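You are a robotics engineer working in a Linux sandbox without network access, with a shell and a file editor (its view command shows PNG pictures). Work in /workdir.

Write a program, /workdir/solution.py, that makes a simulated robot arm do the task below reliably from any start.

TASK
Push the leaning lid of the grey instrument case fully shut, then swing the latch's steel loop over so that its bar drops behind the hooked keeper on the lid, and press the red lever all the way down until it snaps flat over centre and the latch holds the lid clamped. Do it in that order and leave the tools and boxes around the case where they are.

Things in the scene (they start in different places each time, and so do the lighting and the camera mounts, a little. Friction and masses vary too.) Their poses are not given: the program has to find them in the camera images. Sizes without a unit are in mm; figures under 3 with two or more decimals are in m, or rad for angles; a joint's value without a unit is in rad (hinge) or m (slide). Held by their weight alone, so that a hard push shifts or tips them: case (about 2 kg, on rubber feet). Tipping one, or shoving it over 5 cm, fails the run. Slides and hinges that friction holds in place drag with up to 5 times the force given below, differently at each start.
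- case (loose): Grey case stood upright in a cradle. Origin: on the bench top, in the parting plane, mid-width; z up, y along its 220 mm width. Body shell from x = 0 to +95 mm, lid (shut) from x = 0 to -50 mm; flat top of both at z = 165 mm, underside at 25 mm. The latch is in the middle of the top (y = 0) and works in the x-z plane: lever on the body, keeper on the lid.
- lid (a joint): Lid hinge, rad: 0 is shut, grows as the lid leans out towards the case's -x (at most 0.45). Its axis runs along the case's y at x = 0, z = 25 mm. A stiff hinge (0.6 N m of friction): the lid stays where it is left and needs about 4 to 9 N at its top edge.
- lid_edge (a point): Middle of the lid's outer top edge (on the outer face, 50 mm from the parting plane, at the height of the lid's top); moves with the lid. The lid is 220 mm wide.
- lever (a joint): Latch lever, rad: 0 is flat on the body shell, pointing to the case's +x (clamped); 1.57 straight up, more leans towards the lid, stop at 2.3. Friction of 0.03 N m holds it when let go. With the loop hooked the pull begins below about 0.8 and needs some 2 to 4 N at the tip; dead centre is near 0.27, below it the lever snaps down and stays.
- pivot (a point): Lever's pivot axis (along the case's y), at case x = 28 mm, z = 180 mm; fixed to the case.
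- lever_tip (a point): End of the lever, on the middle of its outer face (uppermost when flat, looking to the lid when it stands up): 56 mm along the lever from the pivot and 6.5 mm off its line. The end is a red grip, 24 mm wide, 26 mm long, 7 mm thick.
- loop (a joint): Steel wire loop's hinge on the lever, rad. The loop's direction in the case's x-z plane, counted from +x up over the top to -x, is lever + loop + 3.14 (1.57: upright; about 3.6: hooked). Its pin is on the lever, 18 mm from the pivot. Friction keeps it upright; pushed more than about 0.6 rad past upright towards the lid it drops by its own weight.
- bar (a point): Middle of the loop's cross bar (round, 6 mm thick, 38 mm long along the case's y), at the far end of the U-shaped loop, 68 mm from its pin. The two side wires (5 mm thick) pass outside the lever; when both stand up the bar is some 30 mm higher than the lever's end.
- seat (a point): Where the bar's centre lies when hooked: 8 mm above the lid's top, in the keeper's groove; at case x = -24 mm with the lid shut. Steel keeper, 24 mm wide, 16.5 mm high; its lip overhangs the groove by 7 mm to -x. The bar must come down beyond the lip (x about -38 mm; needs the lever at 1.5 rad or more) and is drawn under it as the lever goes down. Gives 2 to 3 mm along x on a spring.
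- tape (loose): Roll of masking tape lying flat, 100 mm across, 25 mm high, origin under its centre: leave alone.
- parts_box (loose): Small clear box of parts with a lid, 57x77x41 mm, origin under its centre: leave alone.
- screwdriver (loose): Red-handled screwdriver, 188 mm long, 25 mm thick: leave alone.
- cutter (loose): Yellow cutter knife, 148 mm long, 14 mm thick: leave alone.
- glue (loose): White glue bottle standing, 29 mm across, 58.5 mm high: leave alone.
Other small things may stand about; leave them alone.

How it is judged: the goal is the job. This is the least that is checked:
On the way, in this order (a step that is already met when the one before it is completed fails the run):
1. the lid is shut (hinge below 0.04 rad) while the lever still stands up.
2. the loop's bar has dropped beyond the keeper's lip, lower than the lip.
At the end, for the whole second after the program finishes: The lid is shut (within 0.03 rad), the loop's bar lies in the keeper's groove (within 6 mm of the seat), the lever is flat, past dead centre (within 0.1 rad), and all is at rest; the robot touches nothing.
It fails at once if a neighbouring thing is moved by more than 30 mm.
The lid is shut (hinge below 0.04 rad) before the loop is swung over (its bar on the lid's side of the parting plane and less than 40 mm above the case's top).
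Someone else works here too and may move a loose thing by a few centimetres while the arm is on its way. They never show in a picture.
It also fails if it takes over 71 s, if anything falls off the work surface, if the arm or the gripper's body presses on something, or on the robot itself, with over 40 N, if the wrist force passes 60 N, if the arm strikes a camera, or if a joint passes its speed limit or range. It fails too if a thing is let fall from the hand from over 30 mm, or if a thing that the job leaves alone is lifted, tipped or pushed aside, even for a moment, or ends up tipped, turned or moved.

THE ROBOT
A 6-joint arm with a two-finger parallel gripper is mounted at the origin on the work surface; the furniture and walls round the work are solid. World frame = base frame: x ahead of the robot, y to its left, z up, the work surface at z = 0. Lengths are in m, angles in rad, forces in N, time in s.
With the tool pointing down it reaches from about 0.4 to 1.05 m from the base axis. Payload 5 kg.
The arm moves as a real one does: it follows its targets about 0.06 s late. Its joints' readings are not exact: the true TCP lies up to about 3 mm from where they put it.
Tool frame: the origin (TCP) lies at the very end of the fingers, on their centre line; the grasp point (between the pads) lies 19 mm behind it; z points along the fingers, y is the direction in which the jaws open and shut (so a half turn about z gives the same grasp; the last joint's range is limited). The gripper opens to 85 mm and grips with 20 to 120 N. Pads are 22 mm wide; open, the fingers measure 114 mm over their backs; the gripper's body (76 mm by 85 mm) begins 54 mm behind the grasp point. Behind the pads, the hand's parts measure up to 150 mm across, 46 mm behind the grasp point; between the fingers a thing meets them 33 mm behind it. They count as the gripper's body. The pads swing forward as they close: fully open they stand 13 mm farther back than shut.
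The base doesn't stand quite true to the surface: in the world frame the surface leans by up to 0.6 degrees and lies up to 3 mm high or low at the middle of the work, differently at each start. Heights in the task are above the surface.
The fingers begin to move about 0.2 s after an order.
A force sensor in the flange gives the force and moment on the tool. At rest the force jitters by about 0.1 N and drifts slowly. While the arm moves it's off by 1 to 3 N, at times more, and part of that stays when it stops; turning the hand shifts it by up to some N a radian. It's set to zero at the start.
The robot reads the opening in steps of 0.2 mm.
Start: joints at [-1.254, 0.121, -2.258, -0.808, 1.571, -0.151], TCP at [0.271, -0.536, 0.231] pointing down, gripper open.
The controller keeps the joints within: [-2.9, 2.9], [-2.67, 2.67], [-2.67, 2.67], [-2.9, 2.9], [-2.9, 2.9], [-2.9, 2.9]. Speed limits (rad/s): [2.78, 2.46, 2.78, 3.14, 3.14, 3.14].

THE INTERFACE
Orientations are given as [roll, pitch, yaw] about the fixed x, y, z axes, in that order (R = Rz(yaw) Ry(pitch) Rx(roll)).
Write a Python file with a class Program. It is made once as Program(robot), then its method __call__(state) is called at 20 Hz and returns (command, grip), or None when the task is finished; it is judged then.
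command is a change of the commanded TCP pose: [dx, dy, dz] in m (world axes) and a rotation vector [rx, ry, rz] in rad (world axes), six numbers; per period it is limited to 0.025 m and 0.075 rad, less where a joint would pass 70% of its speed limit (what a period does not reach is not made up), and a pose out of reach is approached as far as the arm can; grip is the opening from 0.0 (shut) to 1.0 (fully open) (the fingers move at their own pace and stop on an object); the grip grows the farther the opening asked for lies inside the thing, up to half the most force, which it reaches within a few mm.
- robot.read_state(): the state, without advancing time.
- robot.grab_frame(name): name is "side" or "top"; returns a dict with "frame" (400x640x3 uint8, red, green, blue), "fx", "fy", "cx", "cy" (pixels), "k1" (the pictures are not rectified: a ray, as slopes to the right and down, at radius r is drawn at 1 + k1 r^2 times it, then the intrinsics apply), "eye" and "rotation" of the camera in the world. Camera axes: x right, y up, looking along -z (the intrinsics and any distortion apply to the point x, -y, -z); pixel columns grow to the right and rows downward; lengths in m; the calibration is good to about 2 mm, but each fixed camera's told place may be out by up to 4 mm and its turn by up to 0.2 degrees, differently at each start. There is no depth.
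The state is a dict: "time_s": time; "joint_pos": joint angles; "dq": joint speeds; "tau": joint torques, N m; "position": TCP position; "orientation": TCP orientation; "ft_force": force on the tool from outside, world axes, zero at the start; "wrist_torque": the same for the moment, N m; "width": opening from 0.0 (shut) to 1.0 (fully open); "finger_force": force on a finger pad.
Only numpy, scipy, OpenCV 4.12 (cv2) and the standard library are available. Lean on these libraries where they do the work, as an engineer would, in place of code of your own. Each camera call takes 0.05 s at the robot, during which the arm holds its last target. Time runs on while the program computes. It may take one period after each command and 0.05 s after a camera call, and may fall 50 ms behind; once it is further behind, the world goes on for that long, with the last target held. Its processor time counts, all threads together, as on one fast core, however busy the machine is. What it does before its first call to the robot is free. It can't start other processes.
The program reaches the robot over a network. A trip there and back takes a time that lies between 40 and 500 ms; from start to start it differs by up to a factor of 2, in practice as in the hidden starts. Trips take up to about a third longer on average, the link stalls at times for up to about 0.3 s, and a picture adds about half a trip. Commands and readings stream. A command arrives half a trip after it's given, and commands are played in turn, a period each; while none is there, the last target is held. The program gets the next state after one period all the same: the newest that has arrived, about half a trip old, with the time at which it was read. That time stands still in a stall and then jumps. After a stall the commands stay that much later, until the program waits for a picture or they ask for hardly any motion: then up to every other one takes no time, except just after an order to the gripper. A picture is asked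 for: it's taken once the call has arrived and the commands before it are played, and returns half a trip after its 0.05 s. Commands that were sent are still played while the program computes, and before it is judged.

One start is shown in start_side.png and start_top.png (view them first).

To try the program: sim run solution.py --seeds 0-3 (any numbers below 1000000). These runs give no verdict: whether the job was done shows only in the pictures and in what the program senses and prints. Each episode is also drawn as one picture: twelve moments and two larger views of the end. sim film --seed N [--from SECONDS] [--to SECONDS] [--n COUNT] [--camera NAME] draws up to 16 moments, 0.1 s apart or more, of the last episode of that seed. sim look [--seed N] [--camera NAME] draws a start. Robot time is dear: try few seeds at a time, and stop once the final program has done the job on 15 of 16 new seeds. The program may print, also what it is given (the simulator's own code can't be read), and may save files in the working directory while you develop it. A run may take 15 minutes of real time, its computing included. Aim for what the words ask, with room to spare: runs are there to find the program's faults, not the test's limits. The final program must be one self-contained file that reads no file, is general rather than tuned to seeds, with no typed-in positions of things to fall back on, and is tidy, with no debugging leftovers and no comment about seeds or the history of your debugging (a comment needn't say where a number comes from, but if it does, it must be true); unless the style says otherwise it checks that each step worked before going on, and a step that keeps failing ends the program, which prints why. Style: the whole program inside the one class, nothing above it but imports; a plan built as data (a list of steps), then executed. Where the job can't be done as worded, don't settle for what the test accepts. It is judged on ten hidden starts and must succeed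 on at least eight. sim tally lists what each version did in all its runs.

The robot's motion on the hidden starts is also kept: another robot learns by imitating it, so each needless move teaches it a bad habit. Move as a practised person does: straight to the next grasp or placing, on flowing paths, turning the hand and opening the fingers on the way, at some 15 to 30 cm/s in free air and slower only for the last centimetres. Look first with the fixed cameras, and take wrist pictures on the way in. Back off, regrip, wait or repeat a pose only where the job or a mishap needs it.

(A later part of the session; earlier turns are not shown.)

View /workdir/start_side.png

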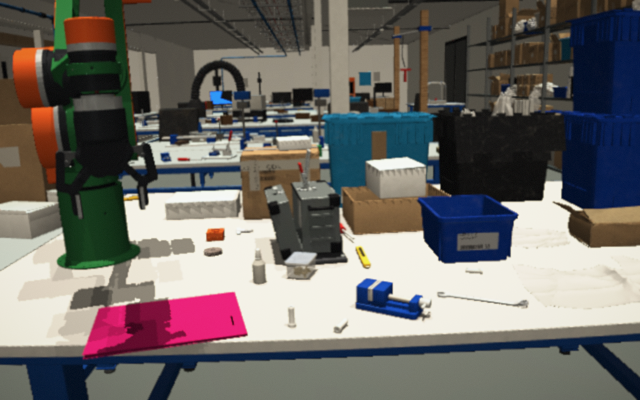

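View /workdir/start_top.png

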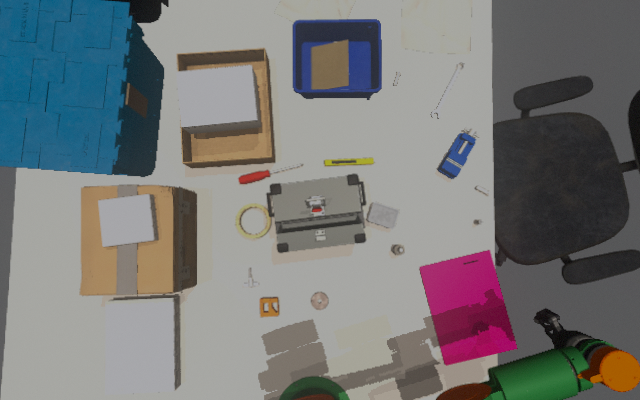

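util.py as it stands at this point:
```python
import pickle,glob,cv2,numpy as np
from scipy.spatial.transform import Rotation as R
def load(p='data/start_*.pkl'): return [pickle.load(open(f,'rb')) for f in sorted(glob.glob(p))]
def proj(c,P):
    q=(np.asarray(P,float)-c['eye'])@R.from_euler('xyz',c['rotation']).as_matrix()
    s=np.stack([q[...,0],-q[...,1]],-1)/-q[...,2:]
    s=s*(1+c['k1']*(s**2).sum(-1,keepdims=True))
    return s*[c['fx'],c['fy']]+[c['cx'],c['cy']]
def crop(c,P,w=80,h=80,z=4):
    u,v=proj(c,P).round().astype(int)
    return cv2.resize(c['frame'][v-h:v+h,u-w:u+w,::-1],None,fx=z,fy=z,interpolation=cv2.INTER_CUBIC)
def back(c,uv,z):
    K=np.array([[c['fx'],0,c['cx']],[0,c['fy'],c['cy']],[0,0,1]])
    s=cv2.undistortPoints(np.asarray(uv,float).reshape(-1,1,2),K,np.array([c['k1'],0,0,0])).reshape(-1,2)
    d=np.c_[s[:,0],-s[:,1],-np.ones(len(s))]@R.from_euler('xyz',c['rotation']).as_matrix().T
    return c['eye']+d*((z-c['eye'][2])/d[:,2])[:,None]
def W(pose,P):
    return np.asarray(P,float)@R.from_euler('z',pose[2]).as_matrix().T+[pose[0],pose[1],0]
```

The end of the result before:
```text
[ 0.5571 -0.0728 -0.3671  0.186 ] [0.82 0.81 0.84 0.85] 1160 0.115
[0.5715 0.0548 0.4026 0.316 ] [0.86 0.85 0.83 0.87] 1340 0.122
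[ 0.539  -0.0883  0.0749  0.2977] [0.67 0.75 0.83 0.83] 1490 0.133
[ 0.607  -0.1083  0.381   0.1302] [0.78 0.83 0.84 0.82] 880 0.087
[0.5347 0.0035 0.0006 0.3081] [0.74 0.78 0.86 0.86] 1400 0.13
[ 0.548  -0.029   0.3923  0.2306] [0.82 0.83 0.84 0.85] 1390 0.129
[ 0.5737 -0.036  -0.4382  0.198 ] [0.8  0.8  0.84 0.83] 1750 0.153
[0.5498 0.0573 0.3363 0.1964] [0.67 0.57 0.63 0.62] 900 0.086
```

```bash
cd /workdir; sim run exp.py --seeds 4; cat > show.py <<'E'
from util import *
import sys
f=sorted(glob.glob('data/run_*.pkl'))[int(sys.argv[1]) if len(sys.argv)>1 else -1]
log,pics,case,lid=pickle.load(open(f,'rb'))[:4]
M=R.from_euler('z',case[2]).as_matrix();o=np.r_[case[:2],0]
np.set_printoptions(suppress=True,linewidth=200,precision=1,floatmode='fixed')
tags=sys.argv[2].split(',') if len(sys.argv)>2 else None
step=int(sys.argv[3]) if len(sys.argv)>3 else 2
for l in log[::step]:
    if tags is None or l['tag'] in tags: print('%5.2f'%l['time_s'],l['tag'],((l['cmd']-o)@M*1e3)[::2],(l['position']-o)@M*1e3,'F',l['ft_force']@M,'q3 %.2f'%l['joint_pos'][2])
for n in ('top','side'):
    t=[crop(d[n],W(case,[0,0,.18]),60,60,4) for d in pics];t+=[t[0]*0]*(-len(t)%4)
    cv2.imwrite('pics/z_%s.png'%n,np.vstack([np.hstack(t[i:i+4]) for i in range(0,len(t),4)]))
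E
python3 show.py
```

```text
seed 4: ran (21.03 s, 0.32 s of it while the program computed)
  peaks (forces smoothed over 0.04 s; joint_speed as a share of its limit): {'wrist_N': 26.12, 'joint_speed': 0.26}
  printed:
    [ 0.548  -0.029   0.3923  0.2306] [0.82 0.83 0.84 0.85]
    [ 0.548  -0.029   0.3923  0.2309] [0.82 0.83 0.85 0.85]
seed 4 drawn, picture: /workdir/pics/film_9_4.png
1 run
 0.00 hover [-448.8  230.9] [-450.0 -361.9  231.0] F [0.0 0.0 0.0] q3 -2.26
 0.52 hover [-443.9  230.5] [-450.0 -361.9  231.2] F [-0.1  0.1  0.0] q3 -2.26
 0.62 hover [-433.1  229.6] [-448.6 -361.9  231.8] F [-0.4 -0.2  0.3] q3 -2.26
 0.72 hover [-417.0  228.2] [-442.1 -359.0  231.6] F [-1.2 -0.1 -0.0] q3 -2.27
 0.82 hover [-395.6  226.3] [-429.0 -351.1  229.6] F [ 0.1 -0.9  0.9] q3 -2.28
 0.92 hover [-369.9  224.0] [-410.2 -340.2  227.6] F [ 0.8 -0.5 -0.5] q3 -2.30
 1.02 hover [-344.1  221.7] [-386.9 -327.1  225.9] F [ 0.0 -0.3 -0.6] q3 -2.33
 1.12 hover [-319.1  219.4] [-360.3 -311.7  223.9] F [ 1.1 -1.2  0.1] q3 -2.36
 1.22 hover [-295.2  217.2] [-334.2 -295.2  221.7] F [ 0.9 -2.3 -0.2] q3 -2.38
 1.32 hover [-272.4  215.0] [-309.4 -278.3  219.4] F [ 1.6 -1.8 -1.0] q3 -2.40
 1.42 hover [-251.1  212.8] [-285.9 -260.5  217.1] F [ 2.4 -3.4 -0.1] q3 -2.42
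 1.52 hover [-231.3  210.7] [-263.7 -241.3  214.7] F [ 1.1 -2.8 -1.3] q3 -2.45
 1.62 hover [-212.9  208.6] [-243.0 -220.8  212.4] F [-0.1 -3.9 -0.4] q3 -2.47
 1.72 hover [-195.8  206.6] [-223.8 -198.7  210.3] F [ 1.0 -3.7  0.1] q3 -2.49
 1.82 hover [-179.7  204.6] [-206.0 -175.2  208.2] F [ 2.9 -2.4 -0.1] q3 -2.52
 1.92 hover [-164.4  202.7] [-189.4 -150.7  206.3] F [ 3.5 -3.4  0.1] q3 -2.54
 2.02 hover [-149.9  200.7] [-173.7 -125.2  204.4] F [ 2.0 -2.8  0.8] q3 -2.57
 2.12 hover [-136.2  198.9] [-158.9  -98.9  202.5] F [ 2.0 -2.6  1.1] q3 -2.59
 2.22 hover [-125.3  197.3] [-144.7  -72.0  200.8] F [ 3.5 -2.0  0.5] q3 -2.61
 2.32 hover [-117.2  196.2] [-131.8  -46.2  199.1] F [ 3.4 -1.0  0.4] q3 -2.63
 2.42 hover [-111.8  195.4] [-121.5  -25.2  197.8] F [ 4.0 -2.5 -0.6] q3 -2.64
 2.52 hover [-109.3  195.1] [-114.2  -10.3  196.7] F [ 4.4 -2.3  0.2] q3 -2.65
 2.62 hover [-108.7  195.0] [-109.8   -1.7  196.1] F [ 4.6 -3.0  0.3] q3 -2.65
 2.72 hover [-108.7  195.0] [-108.3    0.7  195.9] F [ 4.1 -2.2  0.4] q3 -2.65
 2.82 down [-108.7  194.2] [-108.7    0.3  195.4] F [ 4.4 -2.6  0.4] q3 -2.65
 3.34 down [-108.4  188.3] [-109.3   -0.4  194.9] F [ 4.5 -2.9  0.5] q3 -2.65
 3.44 down [-107.9  178.4] [-108.0   -1.6  195.5] F [ 5.1 -3.4  0.4] q3 -2.65
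 3.54 down [-107.4  168.4] [-105.7   -3.7  192.2] F [ 4.7 -2.5  1.4] q3 -2.65
 3.64 down [-106.9  158.4] [-106.0   -3.0  179.7] F [ 5.4 -1.5 -0.5] q3 -2.66
 3.74 down [-106.3  148.4] [-107.1   -1.6  165.8] F [ 4.5 -2.6  0.2] q3 -2.67
 3.84 down [-105.9  139.4] [-106.5   -1.5  154.9] F [ 4.0 -2.3  1.0] q3 -2.67
 3.94 down [-105.7  135.9] [-105.0   -2.1  145.3] F [ 4.0 -3.0  0.3] q3 -2.67
 3.97 down [-105.7  135.8] [-104.7   -2.1  142.9] F [ 4.2 -3.3 -0.0] q3 -2.67
 3.97 down [-105.7  135.8] [-104.7   -2.1  142.9] F [ 4.2 -3.3 -0.0] q3 -2.67
 4.24 lid [-105.0  135.8] [-104.4   -1.5  135.0] F [ 4.3 -3.7 -1.0] q3 -2.67
 4.34 lid [-102.4  135.9] [-102.5   -2.7  140.2] F [ 4.6 -3.0 -0.3] q3 -2.67
 4.44 lid [-99.8 136.0] [-102.2   -2.6  140.7] F [ 4.4 -3.1 -0.1] q3 -2.67
 4.54 lid [-97.3 136.3] [-101.9   -1.0  138.1] F [ 4.3 -2.4 -0.6] q3 -2.67
 4.64 lid [-94.9 136.8] [-99.5  -0.4 136.2] F [ 4.0 -3.0 -0.2] q3 -2.66
 4.74 lid [-92.5 137.5] [-96.4  -0.8 136.0] F [ 4.6 -2.8  0.4] q3 -2.66
 4.84 lid [-90.3 138.5] [-93.8  -0.9 136.6] F [ 4.1 -2.6  0.4] q3 -2.65
 4.94 lid [-88.2 139.8] [-91.6  -0.9 137.3] F [-2.1 -2.7 -0.5] q3 -2.65
 5.04 lid [-87.1 140.5] [-90.3  -1.1 137.7] F [-13.6   1.0  12.2] q3 -2.64
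 5.14 lid [-87.1 140.5] [-88.2  -1.1 139.0] F [-12.5   2.2  11.3] q3 -2.64
 5.24 lid [-87.1 140.5] [-86.1  -1.2 140.5] F [-6.4  3.3  3.2] q3 -2.63
 5.64 back [-85.3 143.0] [-85.6  -1.3 141.1] F [-2.8  1.8 -2.1] q3 -2.63
 5.74 back [-80.0 150.5] [-85.8  -1.1 140.9] F [-0.8 -2.6  3.2] q3 -2.63
 5.84 back [-73.0 162.7] [-85.0  -0.2 141.6] F [-3.5 -7.3 -3.6] q3 -2.63
 5.94 back [-68.8 176.6] [-80.0   0.7 148.2] F [-2.7 -3.0 -5.9] q3 -2.61
 6.04 back [-67.7 191.5] [-72.1   0.1 162.8] F [ 4.0 -2.8 -2.8] q3 -2.59
 6.14 back [-68.5 206.3] [-66.4  -1.1 180.7] F [ 5.3 -3.1 -1.3] q3 -2.57
 6.24 back [-69.6 216.3] [-65.8  -1.1 196.7] F [ 4.4 -2.7 -0.1] q3 -2.56
 6.34 back [-70.0 219.9] [-66.6  -0.8 212.0] F [ 3.8 -2.6 -0.6] q3 -2.55
 6.44 over [-69.6 220.8] [-66.5  -1.7 223.9] F [ 4.2 -2.5  0.2] q3 -2.54
 6.83 over [-67.1 226.5] [-68.7  -0.7 216.8] F [ 4.9 -3.0  0.3] q3 -2.54
 6.92 over [-61.7 237.9] [-69.2  -0.2 218.1] F [ 4.9 -3.2 -0.3] q3 -2.54
 7.03 over [-52.9 253.9] [-67.2   0.4 224.5] F [ 3.7 -2.3 -1.1] q3 -2.52
 7.12 over [-41.0 269.5] [-60.2  -0.2 239.2] F [ 4.1 -3.5 -1.9] q3 -2.50
 7.22 over [-25.9 281.2] [-49.4  -0.9 258.8] F [ 3.2 -3.0 -0.6] q3 -2.45
 7.33 over [ -7.4 288.4] [-35.0  -1.8 278.1] F [ 5.1 -2.8  1.0] q3 -2.41
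 7.42 over [ 13.8 290.4] [-18.2  -2.2 290.9] F [ 3.8 -2.4  0.6] q3 -2.36
 7.53 over [ 35.2 287.1] [  1.3  -2.1 296.3] F [ 4.0 -3.2  1.0] q3 -2.31
 7.62 over [ 48.6 280.5] [ 22.9  -1.8 295.0] F [ 4.5 -2.6  0.9] q3 -2.27
 7.72 over [ 55.0 272.1] [ 43.3  -1.8 288.4] F [ 5.6 -2.7  0.9] q3 -2.23
 7.83 over [ 56.3 261.8] [ 54.7  -1.6 277.5] F [ 5.5 -3.5  0.1] q3 -2.21
 7.92 over [ 56.0 256.6] [ 58.7  -1.6 267.9] F [ 5.1 -2.0  0.1] q3 -2.21
 8.03 over [ 56.0 256.0] [ 58.4  -1.3 259.9] F [ 4.6 -2.6  0.5] q3 -2.22
 8.12 over [ 56.0 256.0] [ 56.2  -0.1 254.6] F [ 4.1 -3.1 -0.6] q3 -2.23
 8.51 loop [ 53.0 256.0] [ 57.9  -1.2 258.2] F [ 4.7 -2.2 -0.4] q3 -2.23
 8.61 loop [ 47.0 256.1] [ 57.8  -1.4 257.8] F [ 4.8 -2.7 -0.2] q3 -2.23
 8.71 loop [ 41.0 256.1] [ 54.7  -1.9 257.0] F [ 5.3 -2.7  0.3] q3 -2.23
 8.81 loop [ 35.0 256.0] [ 47.1  -1.4 255.7] F [ 4.7 -3.2 -0.1] q3 -2.25
 8.91 loop [ 29.0 255.8] [ 39.9  -1.0 256.4] F [ 5.2 -2.4  0.4] q3 -2.27
 9.01 loop [ 23.0 255.4] [ 34.4  -1.3 257.8] F [ 4.6 -2.8 -0.3] q3 -2.28
 9.11 loop [ 17.0 254.6] [ 28.8  -1.5 257.6] F [ 5.2 -3.0  1.0] q3 -2.29
 9.21 loop [ 11.1 253.6] [ 22.7  -1.3 256.1] F [ 5.1 -2.3  1.2] q3 -2.31
 9.31 loop [  5.3 252.1] [ 16.5  -1.1 254.6] F [ 4.6 -2.8  0.4] q3 -2.32
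 9.41 loop [ -0.4 250.1] [ 10.6  -1.1 253.6] F [ 5.0 -2.1  0.5] q3 -2.34
 9.51 loop [ -5.9 247.7] [  5.0  -1.2 252.3] F [ 4.7 -3.0  0.6] q3 -2.35
 9.61 loop [-11.2 244.8] [ -0.6  -1.2 250.2] F [ 4.9 -3.6 -0.0] q3 -2.37
 9.71 loop [-16.3 241.5] [ -6.0  -1.2 247.4] F [ 4.7 -3.2  0.8] q3 -2.38
 9.81 loop [-21.1 237.8] [-11.3  -1.2 244.2] F [ 5.3 -3.8  0.4] q3 -2.40
 9.91 loop [-25.6 233.7] [-16.3  -1.1 240.7] F [ 4.1 -2.6  0.5] q3 -2.41
10.01 loop [-29.8 229.3] [-21.0  -1.2 236.9] F [ 4.4 -2.9  0.5] q3 -2.42
10.11 loop [-33.7 224.6] [-25.4  -1.2 233.1] F [ 4.6 -2.9 -0.2] q3 -2.44
10.21 loop [-37.0 219.6] [-29.3  -1.3 229.1] F [ 5.5 -2.3  0.8] q3 -2.45
10.31 loop [-39.9 214.3] [-33.0  -1.3 224.2] F [ 4.6 -3.1  0.4] q3 -2.46
10.41 loop [-42.3 208.8] [-36.3  -1.2 218.6] F [ 3.7 -2.4 -0.1] q3 -2.48
10.51 loop [-44.1 203.2] [-39.1  -1.2 212.9] F [ 4.0 -2.6 -0.1] q3 -2.49
10.61 loop [-45.6 197.3] [-41.2  -1.1 207.2] F [ 4.4 -2.4  0.6] q3 -2.50
10.71 loop [-46.7 191.4] [-42.8  -1.1 201.5] F [ 4.5 -2.9  0.2] q3 -2.50
10.81 loop [-47.7 185.7] [-44.2  -1.1 195.6] F [ 4.3 -3.4  0.2] q3 -2.51
10.91 loop [-48.0 184.0] [-45.3  -1.1 189.6] F [ 4.2 -2.4  0.7] q3 -2.52
11.01 loop [-48.0 184.0] [-46.6  -0.8 183.7] F [ 7.0 -2.9  9.8] q3 -2.52
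11.11 up [-47.7 184.7] [-46.5  -1.0 182.4] F [ 7.2 -2.9 14.2] q3 -2.52
11.48 up [-45.4 190.2] [-46.4  -1.1 184.4] F [ 4.7 -2.2  0.0] q3 -2.52
11.58 up [-41.6 199.4] [-47.1  -0.5 184.1] F [ 3.9 -2.6 -0.8] q3 -2.52
11.68 up [-37.7 208.5] [-45.4   0.2 188.7] F [ 4.1 -2.8 -1.4] q3 -2.51
11.78 up [-35.3 214.2] [-39.9  -0.8 200.9] F [ 4.4 -3.0 -0.5] q3 -2.49
11.88 up [-35.0 215.0] [-34.7  -1.8 213.2] F [ 3.1 -2.4  1.0] q3 -2.48
11.98 up [-35.0 215.0] [-31.7  -2.5 220.1] F [ 4.7 -2.7  0.9] q3 -2.47
12.08 lever [-34.2 215.2] [-32.0  -2.1 218.7] F [ 4.8 -3.2 -0.0] q3 -2.47
12.46 lever [-30.4 216.0] [-33.5  -0.9 214.3] F [ 4.8 -2.8  0.1] q3 -2.47
12.56 lever [-26.5 216.8] [-32.8  -0.7 214.8] F [ 3.8 -2.7 -0.5] q3 -2.47
12.66 lever [-22.6 217.6] [-28.5  -0.8 216.7] F [ 4.1 -2.4  0.1] q3 -2.46
12.76 lever [-18.7 218.4] [-23.0  -1.4 218.3] F [ 4.1 -2.6  0.3] q3 -2.45
12.86 lever [-14.7 219.1] [-19.0  -1.3 218.5] F [ 3.9 -2.5 -0.2] q3 -2.44
12.96 lever [-10.8 219.9] [-15.5  -1.0 218.6] F [ 3.4 -2.7 -0.1] q3 -2.43
13.06 lever [ -6.9 220.6] [-11.7  -1.0 219.6] F [ 3.2 -2.5 -0.2] q3 -2.42
13.16 lever [ -3.0 221.2] [ -7.7  -1.3 220.7] F [ 0.0 -2.5  2.7] q3 -2.41
13.26 lever [  0.9 222.0] [ -3.7  -1.4 221.7] F [ 0.9 -2.2  2.4] q3 -2.40
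13.36 lever [  4.8 222.8] [  0.2  -1.3 222.2] F [ 0.6 -2.4  2.0] q3 -2.39
13.46 lever [  8.8 223.7] [  4.1  -1.3 222.8] F [ 1.4 -2.7  1.6] q3 -2.38
13.56 lever [ 12.7 224.7] [  8.0  -1.3 223.5] F [ 1.6 -2.9  1.5] q3 -2.37
13.66 lever [ 16.7 225.8] [ 11.9  -1.2 224.5] F [ 2.0 -2.5 -0.6] q3 -2.36
13.76 lever [ 20.7 226.7] [ 15.8  -1.2 225.5] F [ 1.3 -3.0 -1.8] q3 -2.35
13.86 lever [ 24.6 227.2] [ 19.8  -1.2 226.7] F [ 1.9 -3.2 -1.6] q3 -2.34
13.96 lever [ 28.5 227.1] [ 23.9  -1.2 227.7] F [ 1.6 -2.5 -1.0] q3 -2.33
14.06 lever [ 32.3 226.2] [ 28.0  -1.3 228.2] F [ 1.5 -2.4 -0.7] q3 -2.32
14.16 lever [ 36.1 224.8] [ 31.8  -1.3 227.7] F [ 2.5 -3.1  0.2] q3 -2.32
14.26 lever [ 39.7 222.9] [ 35.6  -1.3 226.6] F [ 2.9 -2.5  2.5] q3 -2.31
14.36 lever [ 43.2 220.7] [ 39.4  -1.2 224.9] F [ 2.5 -2.9  2.9] q3 -2.30
14.46 lever [ 46.5 218.4] [ 42.9  -1.1 222.5] F [ 2.8 -3.4  3.4] q3 -2.29
14.56 lever [ 49.5 215.8] [ 46.2  -1.1 220.1] F [ 3.5 -3.2  3.5] q3 -2.29
14.66 lever [ 52.4 213.0] [ 49.4  -1.1 217.8] F [ 3.8 -2.6  3.4] q3 -2.28
14.76 lever [ 55.0 210.0] [ 52.5  -1.1 215.4] F [ 3.6 -2.8  3.4] q3 -2.28
14.86 lever [ 57.4 206.8] [ 55.3  -1.2 212.6] F [ 4.0 -2.1  3.1] q3 -2.27
14.96 lever [ 59.4 203.3] [ 57.8  -1.2 209.5] F [ 4.0 -2.8  3.1] q3 -2.27
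15.06 lever [ 61.1 199.7] [ 60.1  -1.2 206.2] F [ 4.2 -2.8  3.2] q3 -2.27
15.16 lever [ 62.6 196.4] [ 62.0  -1.2 202.6] F [ 5.0 -2.8  2.4] q3 -2.26
15.26 press [ 62.8 195.7] [ 63.6  -1.2 198.9] F [ 5.7 -3.2  3.1] q3 -2.26
15.36 press [ 62.9 195.2] [ 64.4  -1.0 195.4] F [ 5.6 -3.7  2.8] q3 -2.26
15.46 press [ 63.0 194.8] [ 64.3  -0.9 194.3] F [ 4.4 -2.6  1.6] q3 -2.26
15.56 press [ 63.0 194.3] [ 64.6  -1.1 195.2] F [ 4.0 -3.1  0.3] q3 -2.26
15.66 press [ 63.1 193.8] [ 65.0  -1.4 195.8] F [ 4.2 -3.0  0.3] q3 -2.26
15.76 press [ 63.2 193.3] [ 65.3  -1.5 196.0] F [ 4.6 -2.5  0.6] q3 -2.26
15.86 press [ 63.3 192.8] [ 65.4  -1.6 195.5] F [ 3.8 -2.9  0.9] q3 -2.26
15.96 press [ 63.4 192.3] [ 65.4  -1.4 194.5] F [ 4.4 -2.7  0.9] q3 -2.26
16.06 press [ 63.5 191.8] [ 65.6  -1.5 193.7] F [ 5.2 -3.2  3.1] q3 -2.26
16.16 press [ 63.6 191.3] [ 65.6  -1.4 193.1] F [ 5.6 -2.9  2.7] q3 -2.26
16.26 press [ 63.7 190.8] [ 65.8  -1.4 192.7] F [ 5.3 -2.9  2.7] q3 -2.26
16.36 press [ 63.7 190.3] [ 65.9  -1.4 192.3] F [ 4.7 -2.5  2.6] q3 -2.26
16.46 press [ 63.8 189.8] [ 65.9  -1.4 191.7] F [ 5.1 -3.2  2.7] q3 -2.26
16.56 press [ 63.9 189.3] [ 65.8  -1.3 190.9] F [ 5.4 -3.3  2.8] q3 -2.26
16.66 press [ 64.0 188.8] [ 65.7  -1.2 190.3] F [ 5.8 -3.3  2.8] q3 -2.26
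16.76 press [ 64.1 188.4] [ 65.8  -1.2 189.8] F [ 6.0 -3.3  2.7] q3 -2.26
16.86 press [ 64.2 187.9] [ 65.9  -1.2 189.3] F [ 6.0 -3.4  2.9] q3 -2.26
16.96 press [ 64.3 187.4] [ 66.0  -1.2 188.8] F [ 5.5 -3.4  3.4] q3 -2.26
17.06 press [ 64.3 186.9] [ 66.1  -1.2 188.3] F [ 5.6 -3.5  2.8] q3 -2.26
17.16 press [ 64.4 186.4] [ 66.2  -1.2 187.9] F [ 4.3 -2.8  6.3] q3 -2.26
17.26 press [ 64.4 186.4] [ 66.4  -1.3 187.6] F [-2.1 -0.9 14.5] q3 -2.26
17.36 press [ 64.4 186.4] [ 66.5  -1.4 187.4] F [-6.1  1.3 20.8] q3 -2.26
17.46 leave [ 64.4 187.4] [ 66.5  -1.4 187.4] F [-6.6  1.2 21.3] q3 -2.26
17.83 leave [ 64.3 193.4] [ 66.5  -1.4 187.4] F [-6.2  1.2 21.3] q3 -2.26
17.93 leave [ 63.8 205.8] [ 65.9  -1.0 187.7] F [11.4 -7.0 11.8] q3 -2.26
18.03 leave [ 62.2 223.9] [ 63.1   0.7 190.4] F [ 4.3 -3.1 -0.9] q3 -2.26
18.13 leave [ 57.7 243.1] [ 61.9   1.5 203.2] F [ 4.6 -2.8 -0.9] q3 -2.25
18.23 leave [ 49.2 260.6] [ 60.8   1.3 224.4] F [ 5.7 -3.4 -1.2] q3 -2.24
18.33 leave [ 36.6 276.2] [ 56.9   0.5 247.3] F [ 5.6 -3.5 -1.5] q3 -2.24
18.43 leave [ 20.9 289.5] [ 48.3  -0.2 266.7] F [ 4.5 -2.2  0.5] q3 -2.24
18.53 leave [  2.9 300.5] [ 34.9  -0.4 281.8] F [ 5.7 -3.5  0.1] q3 -2.25
18.63 leave [-16.4 308.8] [ 17.8  -0.3 293.7] F [ 5.1 -2.1  0.6] q3 -2.27
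18.73 leave [-36.1 314.3] [ -1.0  -0.2 303.8] F [ 5.2 -3.2  0.4] q3 -2.30
18.83 leave [-55.9 317.5] [-20.5  -0.4 311.7] F [ 5.1 -3.1  0.1] q3 -2.33
18.93 leave [-75.1 319.1] [-40.3  -0.4 316.7] F [ 5.0 -2.7  0.7] q3 -2.35
19.03 leave [-89.4 319.7] [-60.2  -0.4 319.0] F [ 4.6 -2.5  0.6] q3 -2.39
19.13 leave [-97.7 319.9] [-78.8  -0.3 320.0] F [ 4.2 -2.3 -1.0] q3 -2.42
19.23 leave [-100.0  320.0] [-91.7  -0.4 321.6] F [ 3.9 -2.0  0.1] q3 -2.44
19.33 leave [-100.0  320.0] [-97.6  -0.8 322.8] F [ 3.9 -3.3  0.4] q3 -2.45
```

View /workdir/pics/z_top.png

View /workdir/pics/z_side.png

View /workdir/pics/film_9_4.png

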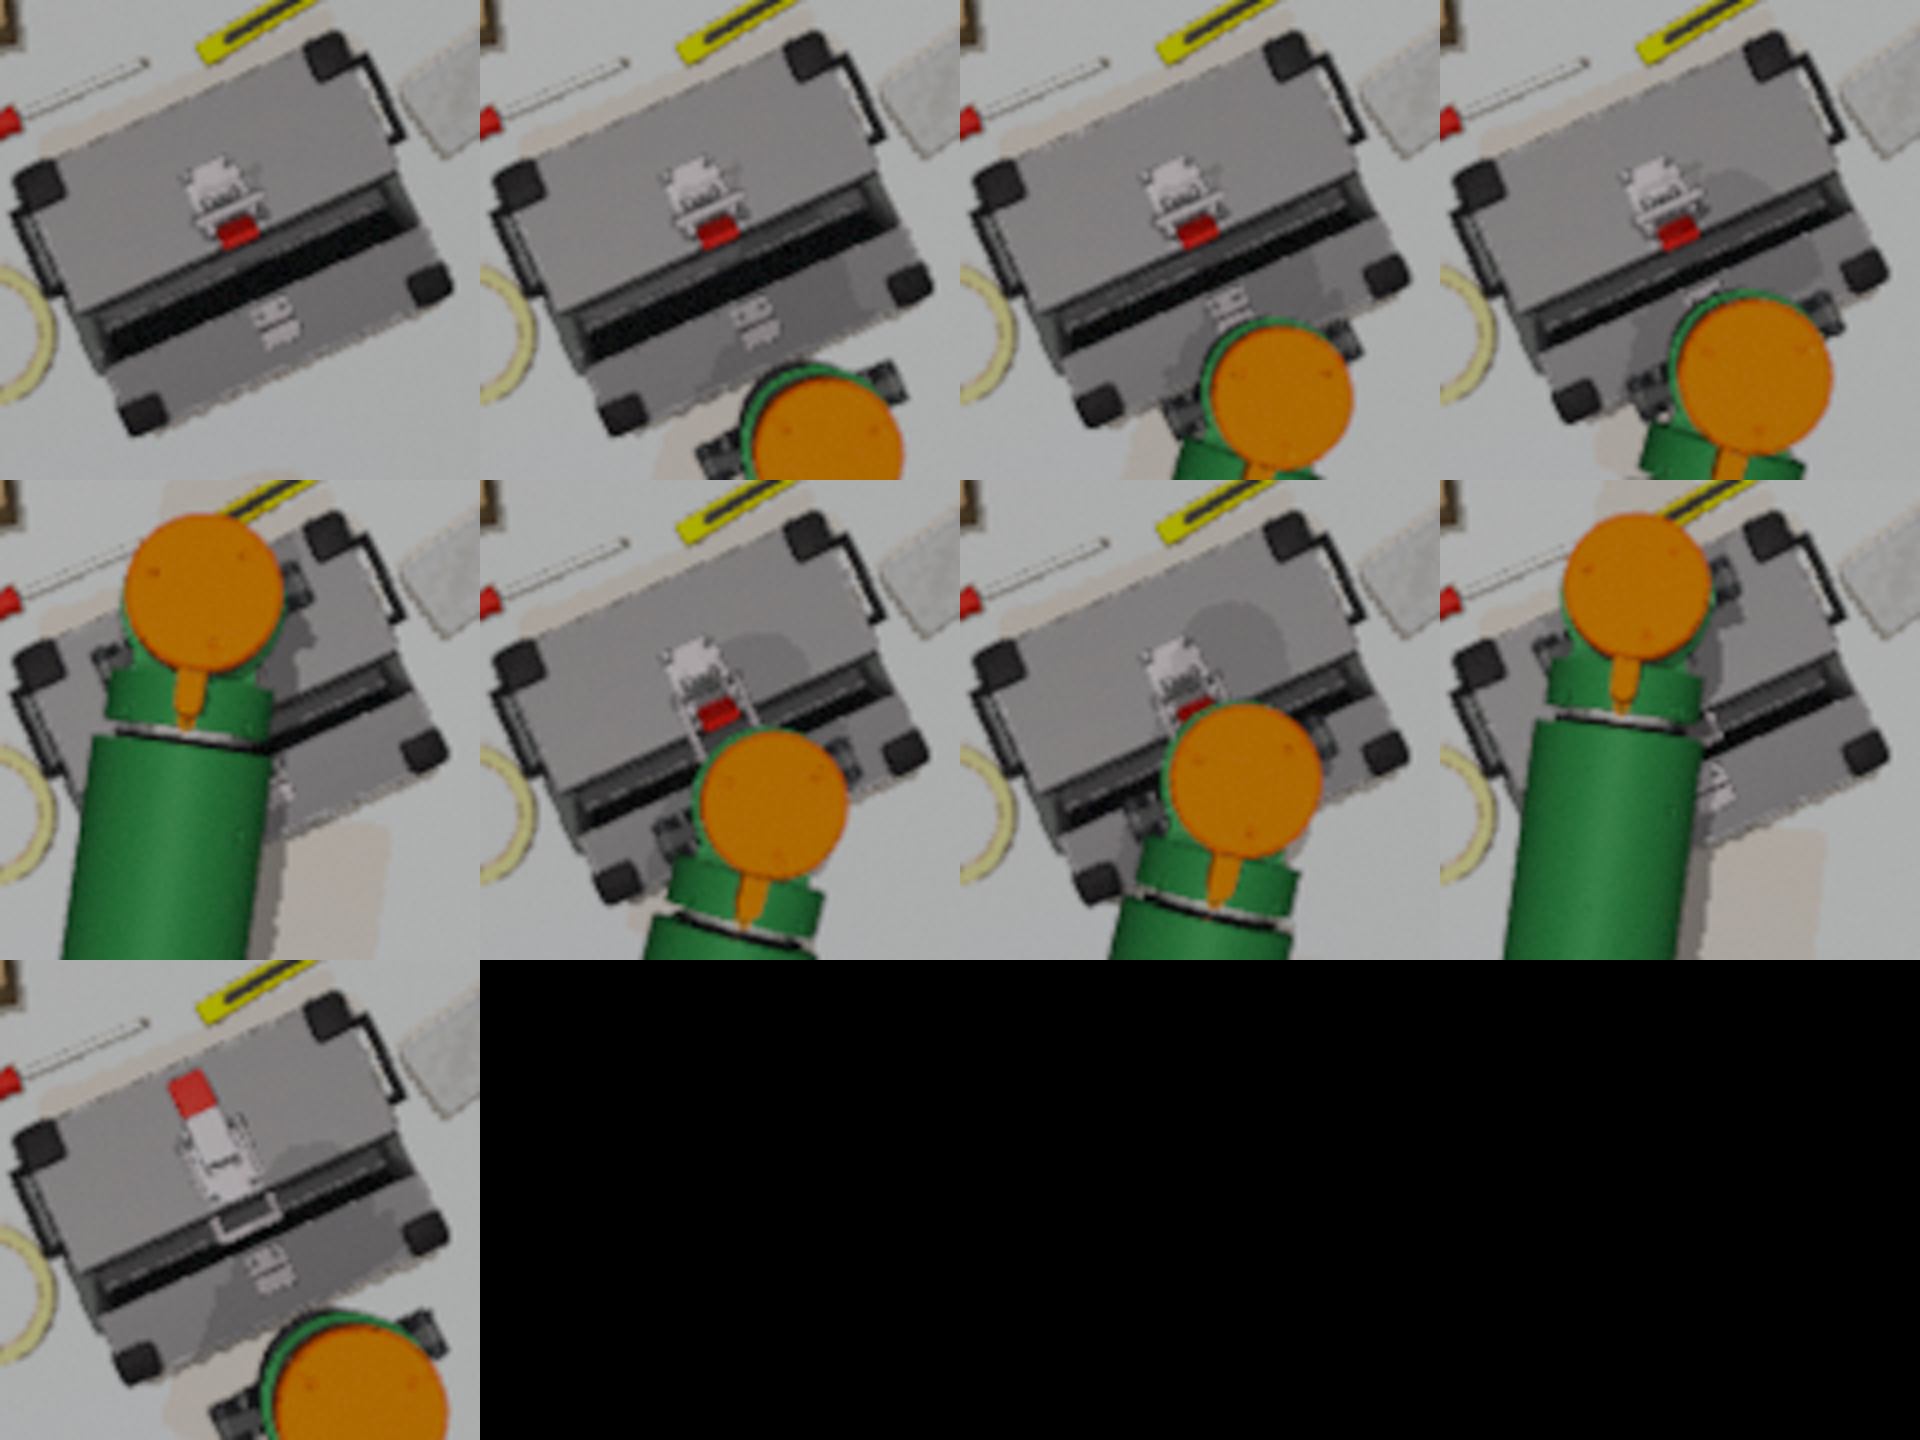

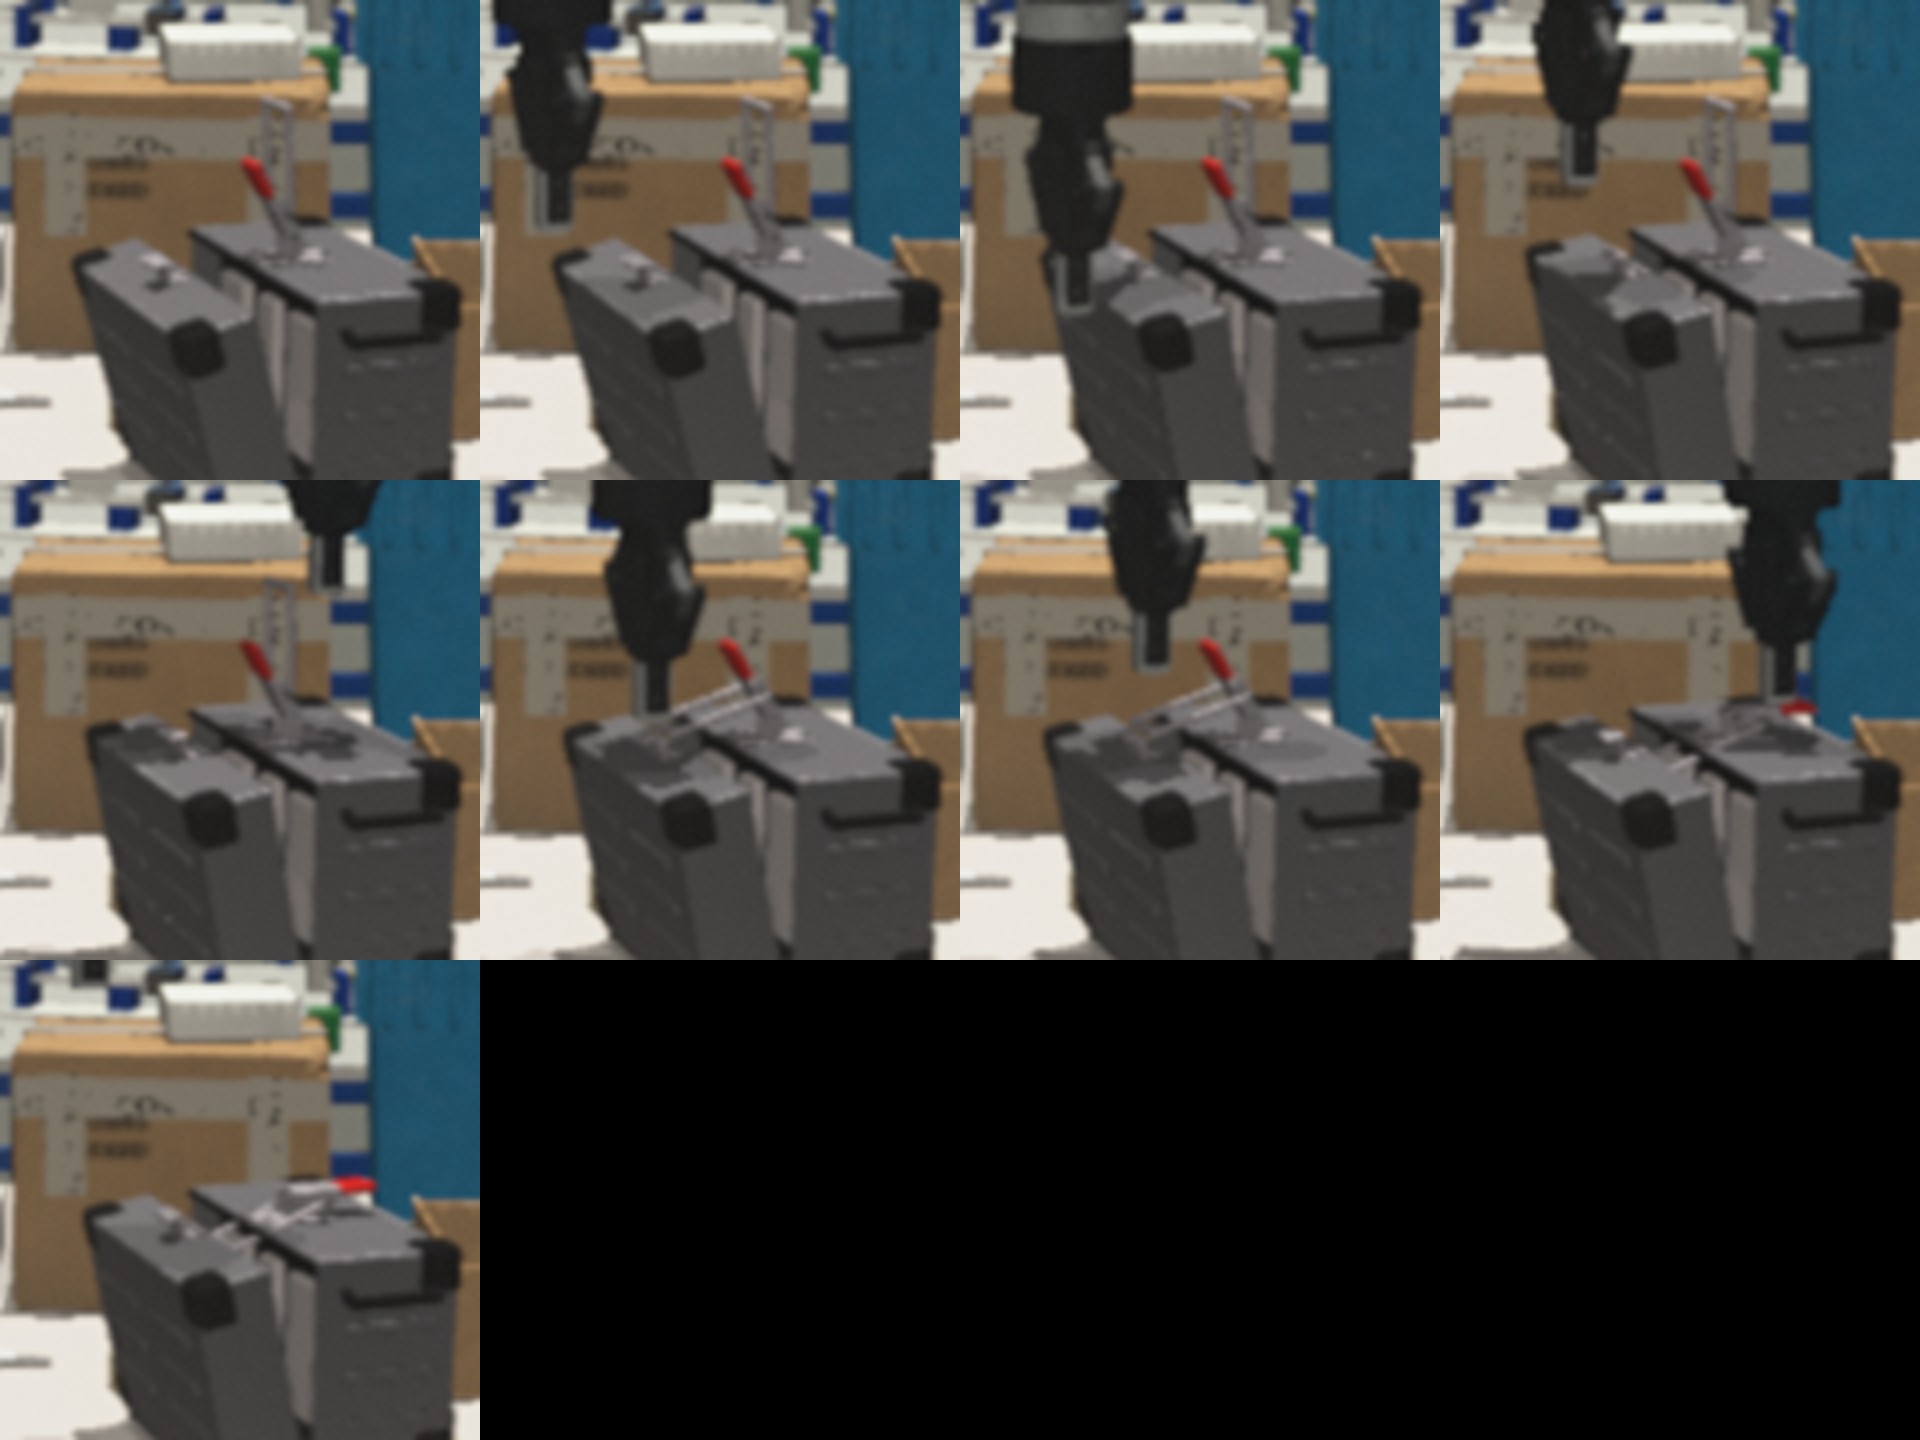

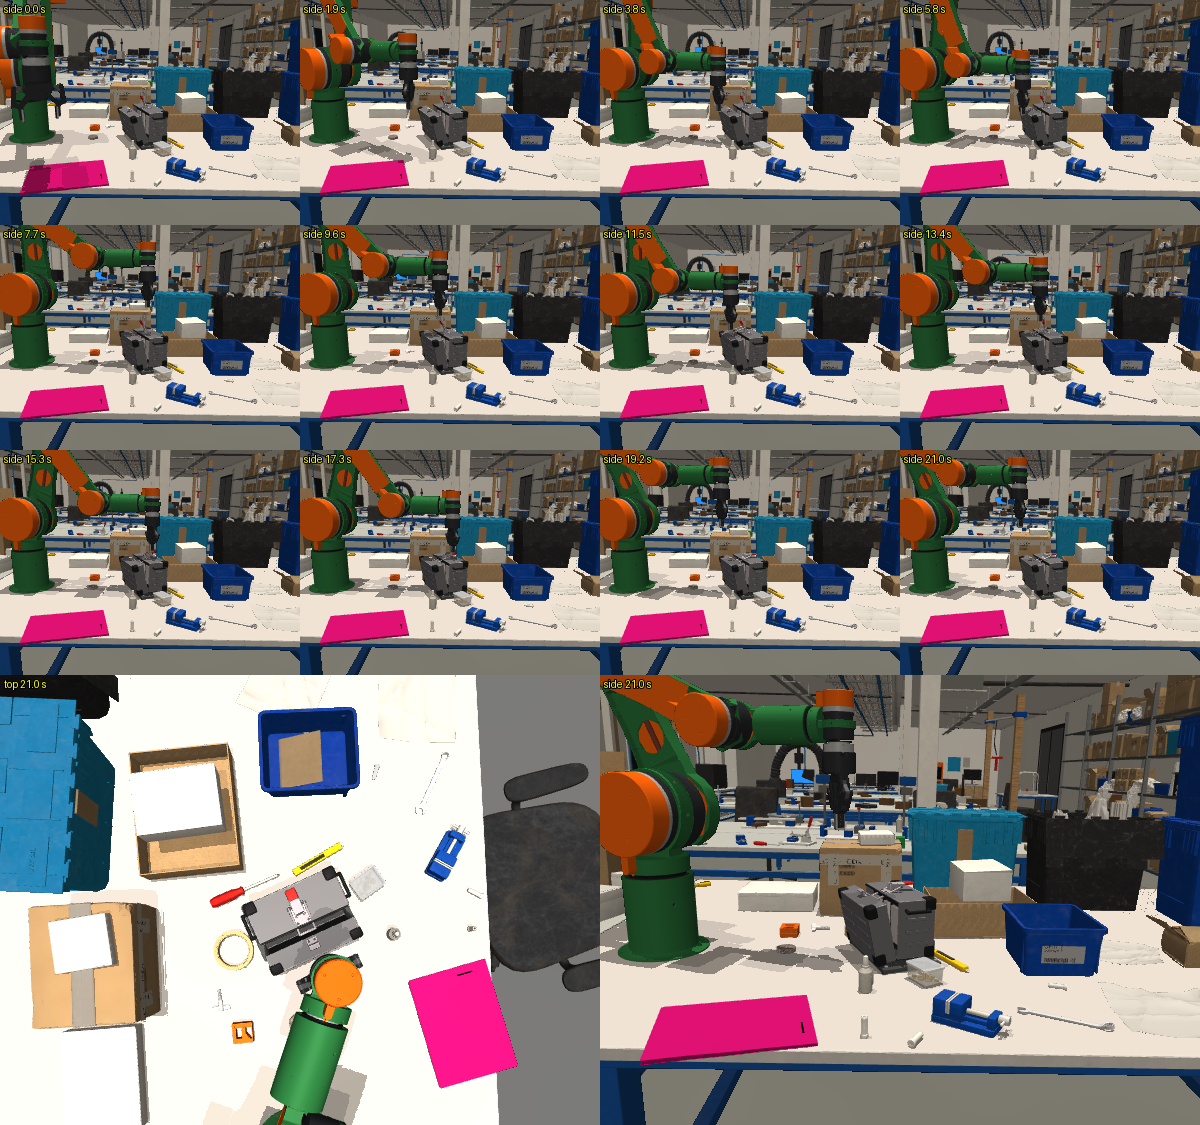

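```bash
cd /workdir; cat > kin.py <<'E'
from util import *
from scipy.optimize import least_squares
L=[l for f in sorted(glob.glob('data/run_*.pkl')) for l in pickle.load(open(f,'rb'))[0]]
q=np.array([l['joint_pos'] for l in L]);P=np.array([l['position'] for l in L])
c,s=np.cos(q[:,0]),np.sin(q[:,0]);r=P[:,0]*c+P[:,1]*s;t=-P[:,0]*s+P[:,1]*c
print(t.mean(),t.std(),(q[:,1]-q[:,2]+q[:,3]).mean(),(q[:,1]-q[:,2]+q[:,3]).std(), (q[:,1]-q[:,2]+q[:,3]).min())
a,b,e=q[:,1],q[:,1]-q[:,2],q[:,1]-q[:,2]+q[:,3]-np.pi/2
def f(p):
    return np.r_[p[0]+p[2]*np.sin(a)+p[3]*np.sin(b)+p[4]*np.cos(e)-p[5]*np.sin(e)-r,p[1]+p[2]*np.cos(a)+p[3]*np.cos(b)-p[4]*np.sin(e)-p[5]*np.cos(e)-P[:,2]]
o=least_squares(f,[0,.3,.5,.5,.2,.3]);print(o.x,np.abs(o.fun).max())
E
python3 kin.py
```

```text
0.09026408669607133 0.00015083454455762122 1.5721633238697847 0.004368512337029841 1.5550056291497216
[1.22678203e-05 3.49080037e-01 4.15629882e-01 4.13269749e-01
 2.57527895e-01 2.31540076e-01] 8.649321983633662e-07
```

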